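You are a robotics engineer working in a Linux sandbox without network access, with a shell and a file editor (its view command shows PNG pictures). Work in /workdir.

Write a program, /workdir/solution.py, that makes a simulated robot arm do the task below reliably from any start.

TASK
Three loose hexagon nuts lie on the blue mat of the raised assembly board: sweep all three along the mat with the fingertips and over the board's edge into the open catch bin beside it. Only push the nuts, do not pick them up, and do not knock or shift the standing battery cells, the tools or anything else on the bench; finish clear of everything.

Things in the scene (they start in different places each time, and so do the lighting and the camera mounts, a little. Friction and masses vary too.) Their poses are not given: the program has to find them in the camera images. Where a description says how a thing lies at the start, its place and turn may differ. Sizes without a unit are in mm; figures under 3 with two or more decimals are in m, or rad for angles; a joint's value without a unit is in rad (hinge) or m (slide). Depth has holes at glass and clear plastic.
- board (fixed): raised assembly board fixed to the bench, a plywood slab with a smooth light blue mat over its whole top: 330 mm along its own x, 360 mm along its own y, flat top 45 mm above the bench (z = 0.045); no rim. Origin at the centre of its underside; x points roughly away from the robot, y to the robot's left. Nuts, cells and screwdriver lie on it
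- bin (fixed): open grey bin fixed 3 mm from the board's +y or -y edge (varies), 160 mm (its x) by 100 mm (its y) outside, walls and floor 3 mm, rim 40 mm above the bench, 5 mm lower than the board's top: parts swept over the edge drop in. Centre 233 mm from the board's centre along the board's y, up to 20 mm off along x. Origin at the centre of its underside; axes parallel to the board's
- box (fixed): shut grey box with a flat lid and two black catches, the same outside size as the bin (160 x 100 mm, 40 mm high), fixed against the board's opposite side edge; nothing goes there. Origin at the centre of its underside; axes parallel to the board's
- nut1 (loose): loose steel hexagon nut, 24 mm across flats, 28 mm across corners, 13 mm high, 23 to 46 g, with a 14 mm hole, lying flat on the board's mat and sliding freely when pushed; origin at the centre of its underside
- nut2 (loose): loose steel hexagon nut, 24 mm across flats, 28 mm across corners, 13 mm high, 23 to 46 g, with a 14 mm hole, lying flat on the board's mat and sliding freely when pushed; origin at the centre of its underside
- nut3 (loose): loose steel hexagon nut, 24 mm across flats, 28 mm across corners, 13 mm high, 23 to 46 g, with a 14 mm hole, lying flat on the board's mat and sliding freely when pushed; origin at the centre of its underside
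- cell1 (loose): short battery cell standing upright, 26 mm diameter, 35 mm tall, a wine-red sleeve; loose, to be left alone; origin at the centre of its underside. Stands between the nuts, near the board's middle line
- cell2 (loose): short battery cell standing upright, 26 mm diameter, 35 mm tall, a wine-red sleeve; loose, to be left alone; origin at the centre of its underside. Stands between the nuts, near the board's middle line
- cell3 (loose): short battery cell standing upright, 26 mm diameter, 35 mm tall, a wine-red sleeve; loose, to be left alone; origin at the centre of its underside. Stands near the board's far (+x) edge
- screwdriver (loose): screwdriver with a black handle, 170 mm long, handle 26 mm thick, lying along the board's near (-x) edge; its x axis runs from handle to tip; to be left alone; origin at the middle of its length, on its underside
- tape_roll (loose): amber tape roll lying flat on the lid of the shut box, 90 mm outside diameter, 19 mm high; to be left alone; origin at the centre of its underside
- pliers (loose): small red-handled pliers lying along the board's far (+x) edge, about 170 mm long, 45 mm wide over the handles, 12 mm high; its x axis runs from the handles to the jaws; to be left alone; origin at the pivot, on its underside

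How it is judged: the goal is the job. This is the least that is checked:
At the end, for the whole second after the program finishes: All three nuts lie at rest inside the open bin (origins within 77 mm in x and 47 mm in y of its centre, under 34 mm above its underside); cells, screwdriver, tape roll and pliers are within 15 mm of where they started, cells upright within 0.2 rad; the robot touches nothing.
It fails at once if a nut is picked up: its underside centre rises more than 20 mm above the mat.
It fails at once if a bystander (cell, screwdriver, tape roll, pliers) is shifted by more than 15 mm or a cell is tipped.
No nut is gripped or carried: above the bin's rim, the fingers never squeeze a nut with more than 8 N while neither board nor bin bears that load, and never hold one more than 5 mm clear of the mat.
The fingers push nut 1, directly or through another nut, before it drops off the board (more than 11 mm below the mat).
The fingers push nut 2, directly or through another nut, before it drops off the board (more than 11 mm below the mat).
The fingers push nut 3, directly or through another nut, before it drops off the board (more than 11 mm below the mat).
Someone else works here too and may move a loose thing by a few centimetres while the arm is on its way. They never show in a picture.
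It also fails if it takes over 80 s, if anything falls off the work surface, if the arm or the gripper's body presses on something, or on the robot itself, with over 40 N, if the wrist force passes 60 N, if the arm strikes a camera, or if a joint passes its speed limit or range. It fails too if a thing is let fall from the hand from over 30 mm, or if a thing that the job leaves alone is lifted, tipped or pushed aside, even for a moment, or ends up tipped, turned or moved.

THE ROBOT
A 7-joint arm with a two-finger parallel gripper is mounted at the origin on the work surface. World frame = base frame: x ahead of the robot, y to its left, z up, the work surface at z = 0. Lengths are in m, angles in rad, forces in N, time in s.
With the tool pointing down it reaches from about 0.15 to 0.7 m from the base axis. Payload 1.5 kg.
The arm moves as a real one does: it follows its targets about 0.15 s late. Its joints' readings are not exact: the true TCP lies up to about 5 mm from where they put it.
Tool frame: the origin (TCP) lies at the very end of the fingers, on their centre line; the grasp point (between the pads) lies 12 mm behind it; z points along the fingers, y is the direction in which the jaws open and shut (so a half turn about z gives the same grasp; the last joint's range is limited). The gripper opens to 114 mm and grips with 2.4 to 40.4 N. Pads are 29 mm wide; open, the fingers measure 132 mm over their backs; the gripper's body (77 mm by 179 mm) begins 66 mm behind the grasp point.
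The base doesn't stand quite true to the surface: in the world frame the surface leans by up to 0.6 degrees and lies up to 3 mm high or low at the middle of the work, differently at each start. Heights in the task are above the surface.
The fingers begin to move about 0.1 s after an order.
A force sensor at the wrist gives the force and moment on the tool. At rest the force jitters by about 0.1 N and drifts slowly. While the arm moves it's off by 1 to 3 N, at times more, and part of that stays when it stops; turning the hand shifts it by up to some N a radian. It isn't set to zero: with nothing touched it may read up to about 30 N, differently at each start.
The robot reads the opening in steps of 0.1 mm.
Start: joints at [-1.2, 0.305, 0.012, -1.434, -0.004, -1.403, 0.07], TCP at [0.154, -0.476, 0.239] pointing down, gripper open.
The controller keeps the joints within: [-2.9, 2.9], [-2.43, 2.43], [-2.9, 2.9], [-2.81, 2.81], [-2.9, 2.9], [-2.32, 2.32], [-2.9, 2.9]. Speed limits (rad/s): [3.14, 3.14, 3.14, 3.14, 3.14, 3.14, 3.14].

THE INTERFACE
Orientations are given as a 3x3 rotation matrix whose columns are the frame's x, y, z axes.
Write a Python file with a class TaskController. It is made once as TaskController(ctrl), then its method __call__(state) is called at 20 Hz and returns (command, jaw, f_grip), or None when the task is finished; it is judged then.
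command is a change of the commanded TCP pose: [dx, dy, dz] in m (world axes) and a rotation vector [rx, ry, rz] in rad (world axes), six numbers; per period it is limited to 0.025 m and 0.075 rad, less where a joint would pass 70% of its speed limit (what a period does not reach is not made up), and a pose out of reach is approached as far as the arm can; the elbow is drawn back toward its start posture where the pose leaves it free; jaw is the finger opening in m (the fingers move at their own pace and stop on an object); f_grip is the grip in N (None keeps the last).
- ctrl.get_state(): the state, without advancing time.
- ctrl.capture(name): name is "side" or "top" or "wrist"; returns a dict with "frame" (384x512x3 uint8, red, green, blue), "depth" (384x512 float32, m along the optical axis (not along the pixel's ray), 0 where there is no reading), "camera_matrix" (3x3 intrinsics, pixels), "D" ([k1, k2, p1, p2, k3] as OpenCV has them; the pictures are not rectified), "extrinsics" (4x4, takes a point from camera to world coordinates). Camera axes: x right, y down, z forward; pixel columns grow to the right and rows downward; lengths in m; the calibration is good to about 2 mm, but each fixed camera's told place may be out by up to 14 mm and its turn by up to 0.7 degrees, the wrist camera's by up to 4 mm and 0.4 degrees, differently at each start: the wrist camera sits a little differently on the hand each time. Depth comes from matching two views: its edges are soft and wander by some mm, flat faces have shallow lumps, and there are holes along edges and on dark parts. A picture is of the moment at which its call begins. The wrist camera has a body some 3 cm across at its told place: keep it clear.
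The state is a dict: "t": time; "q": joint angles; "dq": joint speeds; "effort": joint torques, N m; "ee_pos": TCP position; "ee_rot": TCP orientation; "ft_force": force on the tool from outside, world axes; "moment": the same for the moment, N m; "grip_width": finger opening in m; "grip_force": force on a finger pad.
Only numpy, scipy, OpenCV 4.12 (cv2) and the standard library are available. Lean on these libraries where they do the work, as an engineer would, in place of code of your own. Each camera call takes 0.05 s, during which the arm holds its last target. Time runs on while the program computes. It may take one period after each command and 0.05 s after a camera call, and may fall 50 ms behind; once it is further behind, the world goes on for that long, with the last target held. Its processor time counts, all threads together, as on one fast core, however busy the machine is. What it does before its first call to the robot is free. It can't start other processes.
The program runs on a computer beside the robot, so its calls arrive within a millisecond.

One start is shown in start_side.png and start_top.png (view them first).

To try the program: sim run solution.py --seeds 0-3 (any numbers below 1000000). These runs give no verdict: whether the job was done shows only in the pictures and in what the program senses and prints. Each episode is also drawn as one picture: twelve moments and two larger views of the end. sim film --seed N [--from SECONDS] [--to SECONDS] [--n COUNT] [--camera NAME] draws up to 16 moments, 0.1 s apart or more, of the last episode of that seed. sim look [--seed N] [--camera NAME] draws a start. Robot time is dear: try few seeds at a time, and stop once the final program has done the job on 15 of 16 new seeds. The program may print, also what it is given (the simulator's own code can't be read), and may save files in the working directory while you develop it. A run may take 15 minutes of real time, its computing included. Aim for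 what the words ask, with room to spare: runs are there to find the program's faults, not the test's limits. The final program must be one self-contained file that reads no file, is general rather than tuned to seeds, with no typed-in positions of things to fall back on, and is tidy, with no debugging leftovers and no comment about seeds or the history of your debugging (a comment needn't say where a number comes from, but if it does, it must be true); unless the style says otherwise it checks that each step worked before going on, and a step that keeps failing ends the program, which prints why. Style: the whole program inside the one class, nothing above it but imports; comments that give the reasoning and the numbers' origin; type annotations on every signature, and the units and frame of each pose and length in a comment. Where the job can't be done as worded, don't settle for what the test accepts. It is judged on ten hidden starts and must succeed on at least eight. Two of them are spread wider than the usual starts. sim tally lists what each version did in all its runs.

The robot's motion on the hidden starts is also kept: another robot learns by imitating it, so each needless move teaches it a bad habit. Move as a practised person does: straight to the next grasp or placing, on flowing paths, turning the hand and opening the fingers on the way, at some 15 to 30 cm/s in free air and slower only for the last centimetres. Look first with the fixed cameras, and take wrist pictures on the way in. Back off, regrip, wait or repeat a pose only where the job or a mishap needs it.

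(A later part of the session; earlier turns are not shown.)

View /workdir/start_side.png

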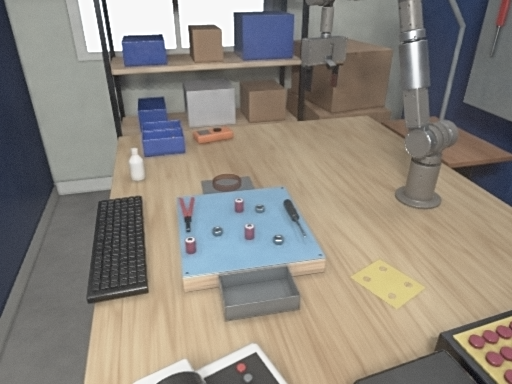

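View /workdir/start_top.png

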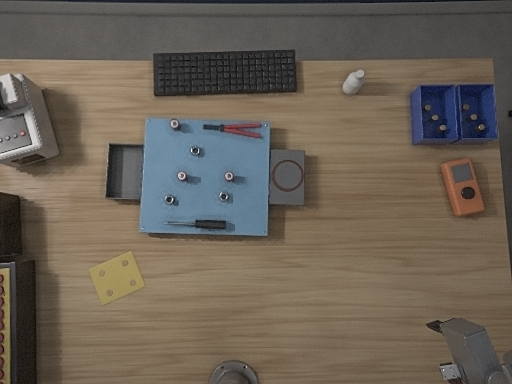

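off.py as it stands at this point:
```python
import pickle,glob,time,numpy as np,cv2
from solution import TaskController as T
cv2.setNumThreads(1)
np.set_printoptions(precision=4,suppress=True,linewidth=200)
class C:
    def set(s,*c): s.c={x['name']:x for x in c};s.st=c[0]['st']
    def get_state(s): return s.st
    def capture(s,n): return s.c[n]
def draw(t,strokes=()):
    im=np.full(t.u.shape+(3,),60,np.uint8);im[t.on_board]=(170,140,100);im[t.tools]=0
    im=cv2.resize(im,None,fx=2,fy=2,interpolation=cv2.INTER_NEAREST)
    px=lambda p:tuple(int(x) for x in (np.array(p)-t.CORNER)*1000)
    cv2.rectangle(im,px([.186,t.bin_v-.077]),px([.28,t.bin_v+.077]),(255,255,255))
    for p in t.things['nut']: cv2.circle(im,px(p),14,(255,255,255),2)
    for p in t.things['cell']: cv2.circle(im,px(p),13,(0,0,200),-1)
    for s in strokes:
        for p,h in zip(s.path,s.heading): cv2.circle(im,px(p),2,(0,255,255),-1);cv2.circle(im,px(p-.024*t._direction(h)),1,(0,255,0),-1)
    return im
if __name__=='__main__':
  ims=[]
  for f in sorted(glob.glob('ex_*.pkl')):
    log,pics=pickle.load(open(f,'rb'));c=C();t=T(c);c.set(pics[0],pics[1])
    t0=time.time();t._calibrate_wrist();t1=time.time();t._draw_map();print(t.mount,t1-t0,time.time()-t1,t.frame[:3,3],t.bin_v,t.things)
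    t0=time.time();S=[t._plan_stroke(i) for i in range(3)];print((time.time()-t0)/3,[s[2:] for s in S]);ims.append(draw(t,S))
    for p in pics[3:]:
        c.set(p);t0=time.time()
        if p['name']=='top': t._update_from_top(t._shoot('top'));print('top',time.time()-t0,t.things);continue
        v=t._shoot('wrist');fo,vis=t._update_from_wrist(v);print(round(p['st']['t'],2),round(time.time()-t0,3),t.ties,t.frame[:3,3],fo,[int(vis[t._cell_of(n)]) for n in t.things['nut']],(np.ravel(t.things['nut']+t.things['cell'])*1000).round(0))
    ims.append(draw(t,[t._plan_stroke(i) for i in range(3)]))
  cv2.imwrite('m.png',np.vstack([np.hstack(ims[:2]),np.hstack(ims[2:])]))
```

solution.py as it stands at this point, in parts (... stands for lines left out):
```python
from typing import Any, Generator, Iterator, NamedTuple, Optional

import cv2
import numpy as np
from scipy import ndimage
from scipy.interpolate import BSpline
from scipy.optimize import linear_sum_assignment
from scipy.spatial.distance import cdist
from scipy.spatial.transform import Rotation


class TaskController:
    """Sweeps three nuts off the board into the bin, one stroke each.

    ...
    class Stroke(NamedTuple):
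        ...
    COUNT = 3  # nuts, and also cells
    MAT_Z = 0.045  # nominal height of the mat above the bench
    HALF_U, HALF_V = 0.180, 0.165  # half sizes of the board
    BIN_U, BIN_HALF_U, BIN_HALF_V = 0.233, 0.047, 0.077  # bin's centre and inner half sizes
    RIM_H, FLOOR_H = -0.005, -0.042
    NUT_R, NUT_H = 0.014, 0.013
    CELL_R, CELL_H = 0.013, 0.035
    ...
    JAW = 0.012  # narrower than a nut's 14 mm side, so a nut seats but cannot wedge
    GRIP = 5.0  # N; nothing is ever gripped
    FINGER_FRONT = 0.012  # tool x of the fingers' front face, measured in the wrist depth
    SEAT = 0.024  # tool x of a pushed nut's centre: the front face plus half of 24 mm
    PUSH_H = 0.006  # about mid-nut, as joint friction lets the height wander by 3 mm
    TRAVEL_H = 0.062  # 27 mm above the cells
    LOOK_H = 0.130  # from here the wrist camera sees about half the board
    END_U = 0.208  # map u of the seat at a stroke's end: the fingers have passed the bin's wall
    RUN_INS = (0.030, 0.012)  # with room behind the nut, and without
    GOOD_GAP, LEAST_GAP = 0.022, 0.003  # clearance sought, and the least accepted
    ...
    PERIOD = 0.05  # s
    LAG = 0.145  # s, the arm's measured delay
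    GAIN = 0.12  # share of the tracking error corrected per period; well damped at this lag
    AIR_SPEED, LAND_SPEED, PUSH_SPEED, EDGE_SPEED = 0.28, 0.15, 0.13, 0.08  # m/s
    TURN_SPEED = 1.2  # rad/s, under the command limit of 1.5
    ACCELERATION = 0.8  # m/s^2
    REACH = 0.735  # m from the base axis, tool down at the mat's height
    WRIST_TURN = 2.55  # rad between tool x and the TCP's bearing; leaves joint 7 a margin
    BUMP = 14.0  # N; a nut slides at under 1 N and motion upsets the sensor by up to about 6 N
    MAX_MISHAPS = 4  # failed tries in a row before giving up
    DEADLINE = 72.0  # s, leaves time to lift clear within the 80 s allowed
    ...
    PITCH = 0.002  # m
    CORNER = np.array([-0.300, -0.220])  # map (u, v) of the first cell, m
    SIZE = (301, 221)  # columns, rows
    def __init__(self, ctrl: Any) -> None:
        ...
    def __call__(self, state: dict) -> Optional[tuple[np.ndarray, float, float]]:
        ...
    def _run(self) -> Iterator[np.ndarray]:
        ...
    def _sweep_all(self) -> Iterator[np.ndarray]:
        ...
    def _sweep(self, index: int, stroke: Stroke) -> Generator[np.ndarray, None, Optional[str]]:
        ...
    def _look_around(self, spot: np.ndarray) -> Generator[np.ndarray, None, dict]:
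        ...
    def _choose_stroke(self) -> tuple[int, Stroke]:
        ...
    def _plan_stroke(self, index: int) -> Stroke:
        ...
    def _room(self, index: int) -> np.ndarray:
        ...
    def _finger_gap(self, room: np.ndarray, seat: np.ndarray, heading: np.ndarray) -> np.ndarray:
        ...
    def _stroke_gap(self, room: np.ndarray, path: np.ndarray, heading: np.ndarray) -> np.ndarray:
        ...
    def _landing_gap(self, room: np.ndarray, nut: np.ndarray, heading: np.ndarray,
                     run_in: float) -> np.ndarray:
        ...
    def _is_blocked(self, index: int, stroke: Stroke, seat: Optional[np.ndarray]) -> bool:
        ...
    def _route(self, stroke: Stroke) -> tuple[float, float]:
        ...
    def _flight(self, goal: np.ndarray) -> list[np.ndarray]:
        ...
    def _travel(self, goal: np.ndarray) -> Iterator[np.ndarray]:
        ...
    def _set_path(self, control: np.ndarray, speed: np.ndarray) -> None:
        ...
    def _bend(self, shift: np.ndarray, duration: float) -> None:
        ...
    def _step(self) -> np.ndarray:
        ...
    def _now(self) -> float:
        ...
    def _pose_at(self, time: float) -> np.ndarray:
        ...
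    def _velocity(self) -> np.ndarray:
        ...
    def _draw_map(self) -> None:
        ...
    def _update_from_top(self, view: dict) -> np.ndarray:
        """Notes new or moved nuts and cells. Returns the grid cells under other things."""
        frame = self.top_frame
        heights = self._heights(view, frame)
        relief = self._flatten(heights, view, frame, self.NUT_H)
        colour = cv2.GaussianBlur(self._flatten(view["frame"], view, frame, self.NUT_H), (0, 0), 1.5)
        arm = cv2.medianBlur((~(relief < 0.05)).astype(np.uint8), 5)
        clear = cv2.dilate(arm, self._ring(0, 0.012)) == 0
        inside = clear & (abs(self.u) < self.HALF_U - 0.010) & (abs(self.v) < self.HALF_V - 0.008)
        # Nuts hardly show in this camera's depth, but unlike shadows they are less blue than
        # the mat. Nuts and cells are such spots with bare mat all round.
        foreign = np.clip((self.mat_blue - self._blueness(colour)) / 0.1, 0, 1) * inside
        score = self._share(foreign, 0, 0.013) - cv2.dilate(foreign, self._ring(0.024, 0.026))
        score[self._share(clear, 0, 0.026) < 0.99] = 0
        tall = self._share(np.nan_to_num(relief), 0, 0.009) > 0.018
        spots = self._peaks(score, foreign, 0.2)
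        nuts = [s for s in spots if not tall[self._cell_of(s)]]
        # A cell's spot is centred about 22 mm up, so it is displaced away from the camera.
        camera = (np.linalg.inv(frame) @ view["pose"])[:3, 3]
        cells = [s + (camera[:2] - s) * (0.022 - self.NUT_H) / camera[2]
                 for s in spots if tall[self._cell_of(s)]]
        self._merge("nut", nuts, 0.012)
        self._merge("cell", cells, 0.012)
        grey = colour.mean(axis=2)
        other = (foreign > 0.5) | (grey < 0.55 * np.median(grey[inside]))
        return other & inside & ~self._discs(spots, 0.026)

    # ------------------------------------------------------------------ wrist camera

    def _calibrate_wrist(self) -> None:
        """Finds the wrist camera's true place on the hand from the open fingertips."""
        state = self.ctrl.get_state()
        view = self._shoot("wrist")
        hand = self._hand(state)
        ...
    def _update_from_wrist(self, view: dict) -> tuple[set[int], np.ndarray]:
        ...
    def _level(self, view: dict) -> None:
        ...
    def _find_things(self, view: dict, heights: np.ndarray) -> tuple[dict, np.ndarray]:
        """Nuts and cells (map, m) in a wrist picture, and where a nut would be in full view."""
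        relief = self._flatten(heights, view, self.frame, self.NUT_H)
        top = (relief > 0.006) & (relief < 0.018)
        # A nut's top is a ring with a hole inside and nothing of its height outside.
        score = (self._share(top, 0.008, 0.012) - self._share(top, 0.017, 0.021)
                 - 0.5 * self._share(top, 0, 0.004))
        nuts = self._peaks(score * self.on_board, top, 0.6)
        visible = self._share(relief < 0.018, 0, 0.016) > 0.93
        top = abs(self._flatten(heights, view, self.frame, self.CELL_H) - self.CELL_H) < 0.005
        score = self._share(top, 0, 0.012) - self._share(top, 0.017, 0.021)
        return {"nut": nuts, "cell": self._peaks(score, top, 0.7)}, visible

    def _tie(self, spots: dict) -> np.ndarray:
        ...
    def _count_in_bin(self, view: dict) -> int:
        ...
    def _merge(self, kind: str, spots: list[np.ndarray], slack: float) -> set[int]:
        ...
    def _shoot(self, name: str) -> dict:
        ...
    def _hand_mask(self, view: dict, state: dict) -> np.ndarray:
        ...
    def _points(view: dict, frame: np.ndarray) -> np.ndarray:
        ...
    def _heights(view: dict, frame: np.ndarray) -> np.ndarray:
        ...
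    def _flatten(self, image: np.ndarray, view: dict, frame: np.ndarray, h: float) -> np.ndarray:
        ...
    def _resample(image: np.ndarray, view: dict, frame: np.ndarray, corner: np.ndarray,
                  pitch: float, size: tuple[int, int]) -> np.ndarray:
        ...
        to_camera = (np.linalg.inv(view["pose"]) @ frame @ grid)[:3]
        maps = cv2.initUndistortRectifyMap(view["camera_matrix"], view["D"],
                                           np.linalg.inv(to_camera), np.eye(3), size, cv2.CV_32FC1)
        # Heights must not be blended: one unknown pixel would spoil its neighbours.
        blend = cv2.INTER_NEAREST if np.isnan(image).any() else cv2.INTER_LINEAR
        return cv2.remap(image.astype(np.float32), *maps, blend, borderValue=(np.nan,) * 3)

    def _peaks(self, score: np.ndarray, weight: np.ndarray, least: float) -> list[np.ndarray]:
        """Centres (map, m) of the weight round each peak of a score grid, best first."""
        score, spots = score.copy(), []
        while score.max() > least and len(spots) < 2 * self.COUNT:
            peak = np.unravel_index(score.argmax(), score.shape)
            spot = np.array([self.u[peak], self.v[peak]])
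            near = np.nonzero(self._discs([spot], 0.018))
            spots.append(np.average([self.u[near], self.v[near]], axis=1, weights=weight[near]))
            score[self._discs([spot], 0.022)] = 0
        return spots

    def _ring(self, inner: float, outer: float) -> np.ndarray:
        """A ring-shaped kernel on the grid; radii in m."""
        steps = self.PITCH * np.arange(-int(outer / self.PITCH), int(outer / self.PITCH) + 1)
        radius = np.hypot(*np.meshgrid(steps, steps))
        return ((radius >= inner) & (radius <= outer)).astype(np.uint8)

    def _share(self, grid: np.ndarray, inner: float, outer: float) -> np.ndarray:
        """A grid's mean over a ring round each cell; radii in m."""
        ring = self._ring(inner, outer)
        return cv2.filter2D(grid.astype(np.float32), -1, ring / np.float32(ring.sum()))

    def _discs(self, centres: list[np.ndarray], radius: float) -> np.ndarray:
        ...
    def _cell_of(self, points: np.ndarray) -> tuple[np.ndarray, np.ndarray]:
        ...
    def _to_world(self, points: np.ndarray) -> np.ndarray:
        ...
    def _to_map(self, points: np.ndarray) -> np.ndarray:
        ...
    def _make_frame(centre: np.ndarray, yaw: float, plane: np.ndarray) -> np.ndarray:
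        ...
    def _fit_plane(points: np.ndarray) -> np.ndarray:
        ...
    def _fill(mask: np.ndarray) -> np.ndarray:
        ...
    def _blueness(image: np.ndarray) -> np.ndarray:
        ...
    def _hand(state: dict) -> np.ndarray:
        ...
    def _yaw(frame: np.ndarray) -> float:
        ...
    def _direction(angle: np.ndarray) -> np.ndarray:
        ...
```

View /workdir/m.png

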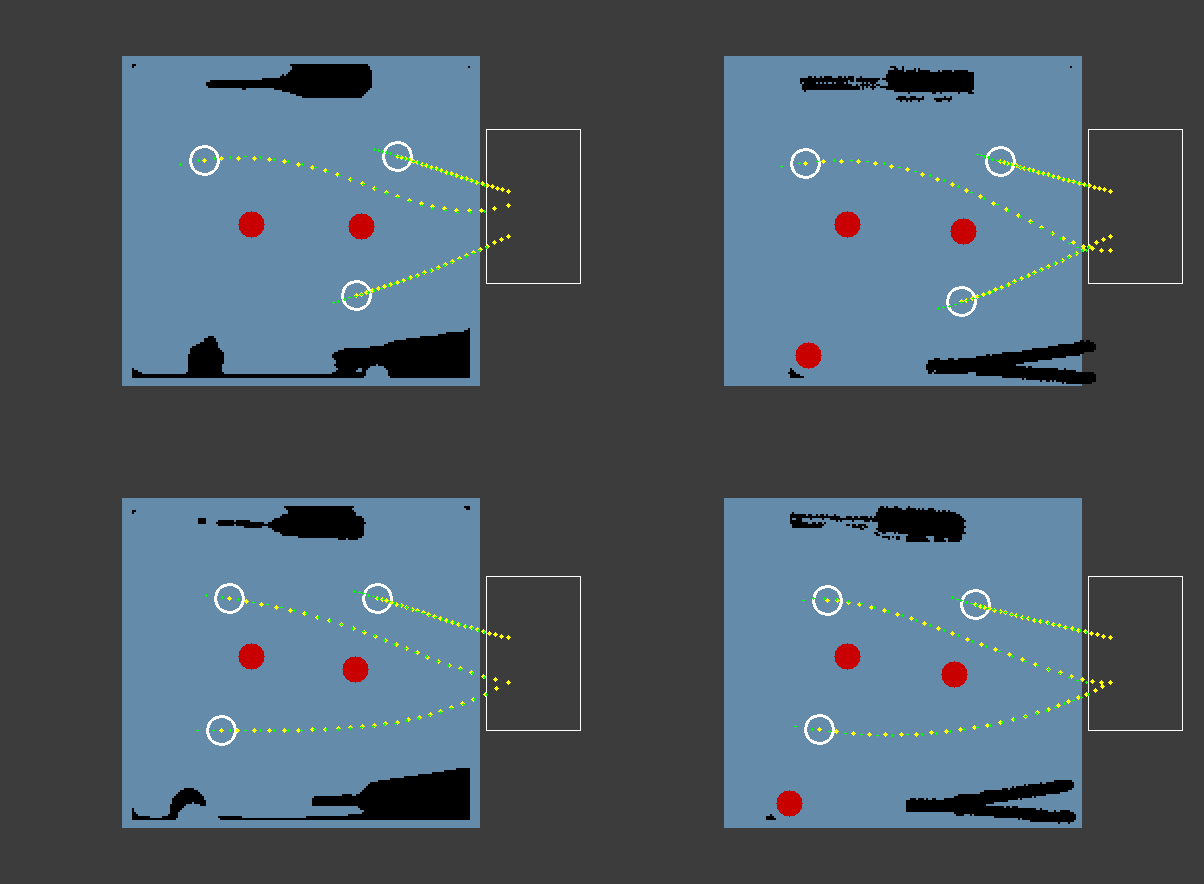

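```bash
cd /workdir; cat > t.py <<'E'
from off import *
import cProfile,pstats
log,pics=pickle.load(open('ex_3955806.pkl','rb'));c=C();t=T(c);c.set(pics[0],pics[1]);t._calibrate_wrist();t._draw_map()
def f():
  for p in pics[3:]:
    c.set(p)
    if p['name']=='wrist': t._update_from_wrist(t._shoot('wrist'))
cProfile.run('f()','/tmp/p');pstats.Stats('/tmp/p').sort_stats('tottime').print_stats(12)
E
OMP_NUM_THREADS=1 python3 t.py
```

```text
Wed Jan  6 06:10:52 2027    /tmp/p

         59817 function calls (58899 primitive calls) in 2.593 seconds

   Ordered by: internal time
   List reduced from 206 to 12 due to restriction <12>

   ncalls  tottime  percall  cumtime  percall filename:lineno(function)
      216    2.187    0.010    2.187    0.010 {filter2D}
      100    0.027    0.000    0.027    0.000 {initUndistortRectifyMap}
      100    0.021    0.000    0.021    0.000 {remap}
      117    0.019    0.000    0.019    0.000 {method 'nonzero' of 'numpy.ndarray' objects}
       36    0.015    0.000    2.376    0.066 /workdir/solution.py:601(_find_things)
       34    0.015    0.000    0.026    0.001 /workdir/solution.py:698(_heights)
       34    0.014    0.000    2.551    0.075 /workdir/solution.py:559(_update_from_wrist)
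     1474    0.014    0.000    0.014    0.000 {method 'astype' of 'numpy.ndarray' objects}
      100    0.014    0.000    0.083    0.001 /workdir/solution.py:709(_resample)
     1360    0.011    0.000    0.011    0.000 {method 'reduce' of 'numpy.ufunc' objects}
       34    0.011    0.000    0.032    0.001 /workdir/solution.py:675(_hand_mask)
```

```bash
cd /workdir; cat > ed.py <<'E'
import sys
def sub(*pairs):
    s=open('solution.py').read()
    for a,b in pairs:
        assert s.count(a)==1,(s.count(a),a)
        s=s.replace(a,b)
    open('solution.py','w').write(s)
def between(a,b,new):
    s=open('solution.py').read();assert s.count(a)==1,a;i=s.index(a);j=s.index(b,i)
    open('solution.py','w').write(s[:i]+new+s[j:])
E
python3 - <<'E'
from ed import *
sub(("from scipy.spatial.distance","from scipy.signal import fftconvolve\nfrom scipy.spatial.distance"),
("return cv2.filter2D(grid.astype(np.float32), -1, ring / np.float32(ring.sum()))",'return fftconvolve(grid.astype(np.float32), ring / np.float32(ring.sum()), mode="same")'))
between("    def _peaks(","    def _ring(",'''    def _peaks(self, score: np.ndarray, least: float) -> list[np.ndarray]:
        """Centres (map, m) of the peaks of a score grid that pass a least score, best first."""
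        score, spots = score.copy(), []
        while score.max() > least and len(spots) < 3 * self.COUNT:
            peak = np.unravel_index(score.argmax(), score.shape)
            near = np.nonzero(self._discs([np.array([self.u[peak], self.v[peak]])], 0.022))
            cap = np.maximum(score[near] - 0.7 * score[peak], 0)
            spots.append(np.average([self.u[near], self.v[near]], axis=1, weights=cap))
            score[near] = 0
        return spots

''')
between("        relief = self._flatten(heights, view, self.frame, self.NUT_H)\n        top =","    def _tie(",'''        # Side walls count from the lower threshold up, so the grid lies midway up that part.
        relief = self._flatten(heights, view, self.frame, (0.006 + self.NUT_H) / 2)
        top = (relief > 0.006) & (relief < 0.018)
        # A nut's top is a ring with a hole inside and nothing of its height outside.
        score = (self._share(top, 0.008, 0.012) - self._share(top, 0.017, 0.021)
                 - 0.5 * self._share(top, 0, 0.004))
        nuts = self._peaks(score * self.on_board, 0.6)
        visible = self._share(relief < 0.018, 0, 0.016) > 0.93
        top = abs(self._flatten(heights, view, self.frame, self.CELL_H - 0.002) - self.CELL_H) < 0.005
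        score = self._share(top, 0, 0.012) - self._share(top, 0.017, 0.021)
        return {"nut": nuts, "cell": self._peaks(score, 0.75)}, visible

''')
between("        arm = cv2.medianBlur","    # ------------------------------------------------------------------ wrist",'''        arm = cv2.medianBlur((relief > 0.05).astype(np.uint8), 5)
        clear = cv2.dilate(arm, self._ring(0, 0.016)) == 0
        inside = clear & (abs(self.u) < self.HALF_U - 0.012) & (abs(self.v) < self.HALF_V - 0.012)
        # Nuts hardly show in this camera's depth, but unlike shadows they are less blue than
        # the mat. Nuts and cells are such spots with bare mat all round.
        foreign = np.clip((self.mat_blue - self._blueness(colour)) / 0.1, 0, 1) * inside
        score = self._share(foreign, 0, 0.013) - cv2.dilate(foreign, self._ring(0.026, 0.028))
        score[self._share(clear, 0, 0.022) < 0.99] = 0
        spots = self._peaks(score, 0.2)
        # A nut has a dark hole; a cell is tall and has a bright cap.
        shade = colour.mean(axis=2)
        shade /= np.median(shade[self.on_board])
        tall = cv2.dilate(np.nan_to_num(relief), self._ring(0, 0.008)) > 0.024
        nuts = [s for s in spots if not tall[self._cell_of(s)] and shade[self._cell_of(s)] < 0.95]
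        cells = [s for s in spots if tall[self._cell_of(s)] and shade[self._cell_of(s)] > 0.8]
        self.dbg = [(s.round(3), round(float(score[self._cell_of(s)]),2), round(float(shade[self._cell_of(s)]),2), round(float(cv2.dilate(np.nan_to_num(relief), self._ring(0, 0.008))[self._cell_of(s)]),3)) for s in spots]
        # A cell's spot is centred about 22 mm up, so it is displaced away from the camera.
        camera = (np.linalg.inv(frame) @ view["pose"])[:3, 3]
        self._merge("nut", nuts, 0.014)
        self._merge("cell", [s + (camera[:2] - s) * (0.022 - self.NUT_H) / camera[2] for s in cells], 0.014)
        return ((foreign > 0.5) | (shade < 0.5)) & inside & ~self._discs(nuts + cells, 0.028)

''')
E
sed -i 's/t.bin_v,t.things)/t.bin_v,t.dbg)/;s/time.time()-t0,t.things)/time.time()-t0,t.dbg)/' off.py; OMP_NUM_THREADS=1 python3 off.py | sed 's/np.int64//g'
cat > mk.sh <<'E'
# dev build: the solution plus recording
python3 - <<'P'
s=open('solution.py').read()
s+='''

import pickle, time as _t
_B=TaskController
class TaskController(_B):
    def __init__(s,c):
        s.L=[];s.P=[];s.E=[];super().__init__(c)
    def _shoot(s,n):
        st=s.ctrl.get_state();o=s.ctrl
        class W:
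            def get_state(_): return o.get_state()
            def capture(_,n):
                c=o.capture(n);s.P.append(dict(c,name=n,st=st));return c
        s.ctrl=W();v=super()._shoot(n);s.ctrl=o;s._st=st;return v
    def _update_from_wrist(s,v):
        f,vis=super()._update_from_wrist(v);st=s._st
        rel=[((s._to_world(s.things['nut'][i])-st['ee_pos'][:2])@st['ee_rot'][:2,:2]*1000).round(1).tolist() for i in f]
        h=(np.linalg.inv(s.frame)@np.r_[st['ee_pos'],1])[2]
        s.E.append('%.2f W h=%.1f ties %d rel %s | %s'%(st['t'],h*1000,s.ties,rel,(np.ravel(s.things['nut']+s.things['cell'])*1000).round().astype(int).tolist()));return f,vis
    def _update_from_top(s,v):
        r=super()._update_from_top(v);s.E.append('%.2f TOP %s %s'%(s._now(),(np.ravel(s.things['nut']+s.things['cell'])*1000).round().astype(int).tolist(),getattr(s,'dbg','')));return r
    def _route(s,k):
        r=super()._route(k);s.E.append('%.2f ROUTE from %s to %s head %s %s low/touch/end %.2f %.2f %.2f'%(s._now(),k.path[0].round(3),k.path[-1].round(3),np.degrees(k.heading[[0,-1]]).round(),np.round(k[2:],3),*r,s.times[-1]));return r
    def _count_in_bin(s,v):
        r=super()._count_in_bin(v);s.E.append('%.2f BIN %s'%(s._now(),r));return r
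    def __call__(s,st):
        r=super().__call__(st)
        s.L.append(dict(st=st,ref=s._pose_at(st['t']-s.LAG),frame=s.frame.copy(),f=st['ft_force']-s.rest_force,things={k:np.array(v) for k,v in s.things.items()}))
        if r is None:
            s._shoot('wrist')
            name='rec/%d.pkl'%int(abs(s.P[1]['extrinsics'][0,3])*1e7);print(name,'mount',s.mount.round(4),'bin_v',round(s.bin_v,3),'tie',(s.frame-s.top_frame)[:3,3].round(3))
            pickle.dump(dict(L=s.L,P=s.P,E=s.E,tools=s.tools,bin_v=s.bin_v,mount=s.mount),open(name,'wb'))
        return r
'''
open('dev.py','w').write(s)
P
E
mkdir -p rec
```

```text
[0.0003 0.0023 0.0011] 0.05394315719604492 0.10981440544128418 [ 0.5997 -0.032   0.0396] -0.013999999999999985 [(array([0.062, 0.009]), 0.9, 0.98, 0.037), (array([-0.049,  0.006]), 0.83, 1.05, 0.04), (array([0.057, 0.076]), 0.7, 0.32, 0.013), (array([-0.095, -0.06 ]), 0.67, 0.52, 0.011), (array([ 0.097, -0.064]), 0.68, 0.5, 0.011), (array([-0.096,  0.14 ]), 0.58, 1.17, 0.03)]
0.013492345809936523 [(0.03, 0.0257875993847847, 0.1709491434812546), (0.03, 0.003787599503993988, 0.8218141767501831), (0.03, 0.021000001579523087, 0.11988788776397705)]
0.4 0.01 0 [ 0.5997 -0.032   0.0396] set() [0, 0, 0] [ 57.  76. -95. -60.  97. -64.  62.   7. -48.   5. -95. 137.]
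0.7 0.01 0 [ 0.5997 -0.032   0.0396] set() [0, 0, 0] [ 57.  76. -95. -60.  97. -64.  62.   7. -48.   5. -95. 137.]
1.0 0.009 0 [ 0.5997 -0.032   0.0396] set() [0, 0, 0] [ 57.  76. -95. -60.  97. -64.  62.   7. -48.   5. -95. 137.]
1.3 0.009 0 [ 0.5997 -0.032   0.0396] set() [0, 0, 0] [ 57.  76. -95. -60.  97. -64.  62.   7. -48.   5. -95. 137.]
1.6 0.009 0 [ 0.5997 -0.032   0.0396] set() [0, 0, 0] [ 57.  76. -95. -60.  97. -64.  62.   7. -48.   5. -95. 137.]
1.9 0.013 0 [ 0.5997 -0.032   0.0477] set() [0, 0, 1] [ 57.  76. -95. -60.  97. -64.  62.   7. -48.   5. -95. 137.]
2.2 0.012 0 [ 0.5997 -0.032   0.0471] set() [0, 0, 1] [ 57.  76. -95. -60.  97. -64.  62.   7. -48.   5. -95. 137.]
2.5 0.023 4 [ 0.6078 -0.0456  0.0464] {(1), (2)} [0, 1, 1] [ 57.  76. -96. -58.  97. -64.  61.   6. -47.   3. -95. 137.]
2.8 0.013 4 [ 0.6078 -0.0456  0.0461] {(1)} [0, 1, 0] [ 57.  76. -95. -58.  97. -64.  61.   6. -48.   3. -95. 137.]
3.1 0.013 4 [ 0.6078 -0.0456  0.0459] {(1)} [0, 1, 0] [ 57.  76. -95. -59.  97. -64.  61.   6. -49.   4. -95. 137.]
3.65 0.013 4 [ 0.6078 -0.0456  0.0457] {(1)} [0, 1, 0] [ 57.  76. -95. -58.  97. -64.  61.   6. -49.   3. -95. 137.]
top 0.014379501342773438 [(array([0.063, 0.009]), 0.91, 1.02, 0.037), (array([-0.049,  0.006]), 0.8, 1.05, 0.036), (array([0.057, 0.075]), 0.7, 0.35, 0.016), (array([ 0.097, -0.064]), 0.67, 0.52, 0.01), (array([-0.093, -0.06 ]), 0.58, 0.54, 0.01), (array([-0.096,  0.14 ]), 0.57, 1.22, 0.033)]
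3.85 0.013 4 [ 0.6078 -0.0456  0.0457] {(1)} [0, 1, 0] [ 57.  76. -95. -58.  97. -64.  61.   6. -49.   3. -95. 137.]
4.05 0.013 4 [ 0.6078 -0.0456  0.0458] {(1)} [0, 1, 0] [ 57.  76. -96. -58.  97. -64.  61.   6. -49.   3. -95. 137.]
4.25 0.013 4 [ 0.6078 -0.0456  0.0458] {(1)} [0, 1, 0] [ 57.  76. -96. -58.  97. -64.  61.   6. -49.   4. -95. 137.]
4.45 0.013 4 [ 0.6078 -0.0456  0.0457] {(1)} [0, 1, 0] [ 57.  76. -96. -59.  97. -64.  61.   6. -49.   4. -95. 137.]
4.65 0.013 4 [ 0.6078 -0.0456  0.0458] {(1)} [0, 1, 0] [ 57.  76. -96. -58.  97. -64.  61.   6. -50.   5. -95. 133.]
4.85 0.014 4 [ 0.6078 -0.0456  0.0458] {(1)} [0, 1, 0] [ 57.  76. -96. -58.  97. -64.  61.   6. -49.   6. -95. 133.]
5.1 0.013 4 [ 0.6078 -0.0456  0.0458] {(1)} [0, 1, 0] [ 57.  76. -96. -58.  97. -64.  61.   6. -50.   6. -95. 133.]
5.3 0.013 4 [ 0.6078 -0.0456  0.0458] {(1)} [0, 1, 0] [ 57.  76. -96. -58.  97. -64.  61.   6. -50.   5. -95. 133.]
5.5 0.014 4 [ 0.6078 -0.0456  0.0459] {(1)} [0, 1, 0] [ 57.  76. -96. -58.  97. -64.  61.   6. -49.   6. -94. 134.]
5.7 0.015 4 [ 0.6078 -0.0456  0.0461] {(1)} [0, 1, 0] [ 57.  76. -96. -57.  97. -64.  61.   6. -49.   6. -94. 134.]
5.9 0.014 4 [ 0.6078 -0.0456  0.0462] {(0), (1)} [0, 1, 0] [ 55.  76. -96. -57.  97. -64.  61.   6. -48.   6. -94. 134.]
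6.1 0.015 4 [ 0.6078 -0.0456  0.0465] {(0), (2)} [1, 0, 1] [ 56.  77. -96. -57.  96. -63.  61.   9. -48.   6. -94. 134.]
6.3 0.014 4 [ 0.6078 -0.0456  0.0468] {(0), (2)} [1, 0, 1] [ 56.  77. -96. -57.  96. -63.  61.   9. -48.   6. -94. 134.]
6.5 0.014 4 [ 0.6078 -0.0456  0.047 ] {(0), (2)} [0, 0, 1] [ 56.  77. -96. -57.  97. -62.  62.   9. -48.   6. -94. 134.]
6.7 0.013 4 [ 0.6078 -0.0456  0.0473] {(2)} [0, 0, 1] [ 56.  77. -96. -57.  96. -62.  62.   9. -48.   6. -94. 134.]
6.9 0.012 4 [ 0.6078 -0.0456  0.0474] {(2)} [0, 0, 1] [ 56.  77. -96. -57.  97. -62.  62.   9. -48.   6. -94. 134.]
7.1 0.012 4 [ 0.6078 -0.0456  0.0474] {(2)} [0, 0, 0] [ 56.  77. -96. -57.  97. -62.  62.   9. -48.   6. -94. 134.]
7.65 0.012 4 [ 0.6078 -0.0456  0.0476] set() [0, 0, 0] [ 56.  77. -96. -57.  97. -62.  62.   9. -48.   6. -94. 134.]
top 0.014197587966918945 [(array([0.062, 0.009]), 0.92, 0.97, 0.036), (array([-0.049,  0.006]), 0.82, 1.05, 0.037), (array([-0.095, -0.06 ]), 0.68, 0.54, 0.012), (array([0.056, 0.075]), 0.67, 0.34, 0.012), (array([-0.096,  0.14 ]), 0.57, 1.17, 0.029)]
9.95 0.014 4 [ 0.6078 -0.0456  0.0454] {(1)} [0, 1, 0] [ 56.  77. -96. -59.  97. -62.  62.   9. -52.   4. -94. 134.]
10.2 0.013 4 [ 0.6078 -0.0456  0.0454] {(1)} [0, 1, 0] [ 56.  77. -96. -59.  97. -62.  62.   9. -53.   3. -94. 134.]
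10.45 0.013 4 [ 0.6078 -0.0456  0.0453] {(1)} [0, 1, 0] [ 56.  77. -96. -58.  97. -62.  62.   9. -53.   3. -94. 134.]
11.05 0.013 4 [ 0.6078 -0.0456  0.0451] {(1)} [0, 1, 0] [ 56.  77. -96. -59.  97. -62.  62.   9. -53.   3. -94. 134.]
14.35 0.014 4 [ 0.6078 -0.0456  0.045 ] {(1)} [0, 1, 0] [ 56.  77. -96. -58.  97. -62.  62.   9. -53.   3. -94. 134.]
[ 0.0015 -0.0009  0.    ] 0.02018260955810547 0.05277442932128906 [0.5768 0.0293 0.0549] -0.00899999999999998 [(array([0.055, 0.009]), 0.92, 0.87, 0.034), (array([-0.05 , -0.004]), 0.91, 0.96, 0.031), (array([ 0.078, -0.064]), 0.83, 0.51, 0.008), (array([-0.079,  0.068]), 0.83, 0.4, 0.013), (array([-0.071, -0.063]), 0.78, 0.49, 0.01), (array([-0.113,  0.142]), 0.58, 1.0, 0.034)]
0.01250155766805013 [(0.03, 0.023000001907348633, 0.13806469671726226), (0.03, 0.021393802016973495, 0.30547794432640074), (0.03, 0.0021813996136188507, 0.8896318051338196)]
0.4 0.01 0 [0.5768 0.0293 0.0549] set() [0, 0, 0] [  78.  -64.  -79.   68.  -71.  -63.   55.    8.  -49.   -6. -112.  139.]
0.7 0.01 0 [0.5768 0.0293 0.0549] set() [0, 0, 0] [  78.  -64.  -79.   68.  -71.  -63.   55.    8.  -49.   -6. -112.  139.]
1.0 0.01 0 [0.5768 0.0293 0.0549] set() [0, 0, 0] [  78.  -64.  -79.   68.  -71.  -63.   55.    8.  -49.   -6. -112.  139.]
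1.3 0.01 0 [0.5768 0.0293 0.0549] set() [0, 0, 0] [  78.  -64.  -79.   68.  -71.  -63.   55.    8.  -49.   -6. -112.  139.]
1.6 0.01 0 [0.5768 0.0293 0.0549] set() [0, 0, 0] [  78.  -64.  -79.   68.  -71.  -63.   55.    8.  -49.   -6. -112.  139.]
1.9 0.011 0 [0.5768 0.0293 0.0464] set() [1, 0, 0] [  78.  -64.  -79.   68.  -71.  -63.   55.    8.  -49.   -6. -112.  139.]
2.2 0.021 2 [0.563  0.0296 0.0462] {(0)} [1, 0, 0] [  77.  -63.  -79.   68.  -71.  -63.   56.    6.  -49.   -6. -112.  139.]
2.5 0.023 5 [0.5627 0.03   0.0462] {(0), (1), (2)} [1, 0, 0] [  77.  -63.  -78.   69.  -71.  -62.   55.    6.  -47.   -6. -112.  139.]
2.8 0.014 5 [0.5627 0.03   0.0463] {(0), (1), (2)} [0, 1, 1] [  76.  -64.  -79.   70.  -72.  -62.   52.    6.  -49.   -6. -112.  139.]
3.1 0.014 5 [0.5627 0.03   0.0463] {(1), (2)} [0, 1, 1] [  76.  -64.  -79.   68.  -72.  -63.   52.    6.  -49.   -7. -112.  139.]
3.65 0.014 5 [0.5627 0.03   0.0462] {(1), (2)} [0, 1, 1] [  76.  -64.  -80.   68.  -72.  -63.   52.    6.  -49.   -7. -112.  139.]
top 0.01410531997680664 [(array([0.056, 0.009]), 0.89, 0.72, 0.035), (array([-0.05 , -0.004]), 0.89, 1.02, 0.034), (array([-0.079,  0.068]), 0.82, 0.42, 0.012), (array([ 0.078, -0.064]), 0.8, 0.51, 0.007), (array([-0.113,  0.142]), 0.58, 1.07, 0.035), (array([-0.07 , -0.063]), 0.55, 0.49, 0.013)]
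3.85 0.014 5 [0.5627 0.03   0.0463] {(1), (2)} [0, 1, 1] [  76.  -64.  -80.   68.  -72.  -63.   52.    6.  -49.   -7. -112.  139.]
4.05 0.013 5 [0.5627 0.03   0.0462] {(1), (2)} [0, 1, 1] [  76.  -64.  -80.   68.  -72.  -63.   52.    6.  -50.   -7. -112.  139.]
4.25 0.013 5 [0.5627 0.03   0.0463] {(1), (2)} [0, 1, 1] [  76.  -64.  -80.   69.  -72.  -63.   52.    6.  -50.   -7. -112.  139.]
4.45 0.014 5 [0.5627 0.03   0.0465] {(1), (2)} [0, 1, 1] [  76.  -64.  -80.   69.  -72.  -63.   52.    6.  -51.   -6. -112.  137.]
4.65 0.014 5 [0.5627 0.03   0.0467] {(1), (2)} [0, 1, 1] [  76.  -64.  -80.   69.  -72.  -63.   52.    6.  -51.   -5. -112.  139.]
4.85 0.014 5 [0.5627 0.03   0.0468] {(1), (2)} [0, 1, 1] [  76.  -64.  -81.   68.  -73.  -64.   52.    6.  -51.   -5. -113.  139.]
5.1 0.015 5 [0.5627 0.03   0.0469] {(1), (2)} [0, 1, 1] [  76.  -64.  -81.   68.  -73.  -63.   52.    6.  -51.   -4. -113.  139.]
5.3 0.015 5 [0.5627 0.03   0.0469] {(1), (2)} [0, 1, 1] [  76.  -64.  -81.   68.  -73.  -63.   52.    6.  -51.   -4. -112.  139.]
5.5 0.014 5 [0.5627 0.03   0.047 ] {(1), (2)} [0, 1, 1] [  76.  -64.  -81.   68.  -73.  -62.   52.    6.  -51.   -4. -112.  140.]
5.7 0.014 5 [0.5627 0.03   0.047 ] {(1), (2)} [0, 0, 1] [  76.  -64.  -80.   69.  -74.  -63.   52.    6.  -50.   -4. -112.  140.]
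5.9 0.014 5 [0.5627 0.03   0.0471] {(2)} [0, 0, 1] [  76.  -64.  -80.   69.  -74.  -62.   52.    9.  -50.   -4. -112.  140.]
6.1 0.015 5 [0.5627 0.03   0.0472] {(0)} [0, 0, 0] [  74.  -61.  -80.   69.  -74.  -62.   52.   10.  -50.   -4. -112.  140.]
6.3 0.015 5 [0.5627 0.03   0.0474] {(0)} [1, 0, 0] [  75.  -62.  -80.   69.  -74.  -62.   53.   10.  -50.   -4. -112.  140.]
6.5 0.014 5 [0.5627 0.03   0.0475] {(0)} [1, 0, 0] [  75.  -62.  -80.   69.  -74.  -62.   54.   10.  -50.   -4. -112.  140.]
6.7 0.013 5 [0.5627 0.03   0.0478] {(0)} [1, 0, 0] [  75.  -61.  -80.   69.  -74.  -62.   54.   10.  -50.   -4. -112.  140.]
6.9 0.012 5 [0.5627 0.03   0.0479] set() [0, 0, 0] [  75.  -61.  -80.   69.  -74.  -62.   54.   10.  -50.   -4. -112.  140.]
7.1 0.012 5 [0.5627 0.03   0.0479] set() [0, 0, 0] [  75.  -61.  -80.   69.  -74.  -62.   54.   10.  -50.   -4. -112.  140.]
7.65 0.011 5 [0.5627 0.03   0.0479] set() [0, 0, 0] [  75.  -61.  -80.   69.  -74.  -62.   54.   10.  -50.   -4. -112.  140.]
top 0.01471090316772461 [(array([0.055, 0.009]), 0.93, 0.9, 0.036), (array([-0.05 , -0.004]), 0.91, 1.0, 0.034), (array([ 0.078, -0.064]), 0.85, 0.51, 0.011), (array([-0.079,  0.068]), 0.83, 0.42, 0.015), (array([-0.071, -0.063]), 0.77, 0.42, 0.011), (array([-0.113,  0.142]), 0.56, 1.05, 0.032)]
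9.95 0.014 5 [0.5627 0.03   0.0462] {(1), (2)} [0, 1, 1] [  75.  -61.  -81.   68.  -72.  -63.   54.   10.  -51.   -6. -112.  140.]
10.2 0.014 5 [0.5627 0.03   0.0461] {(1), (2)} [0, 1, 1] [  75.  -61.  -80.   68.  -72.  -64.   54.   10.  -51.   -6. -112.  140.]
10.45 0.015 5 [0.5627 0.03   0.046 ] {(1), (2)} [0, 1, 1] [  75.  -61.  -81.   68.  -72.  -63.   54.   10.  -51.   -6. -112.  140.]
11.05 0.014 5 [0.5627 0.03   0.0459] {(1), (2)} [0, 1, 1] [  75.  -61.  -80.   68.  -73.  -63.   54.   10.  -51.   -6. -112.  140.]
14.4 0.014 5 [0.5627 0.03   0.0457] {(1), (2)} [0, 1, 1] [  75.  -61.  -81.   69.  -72.  -63.   54.   10.  -53.   -6. -112.  140.]
```

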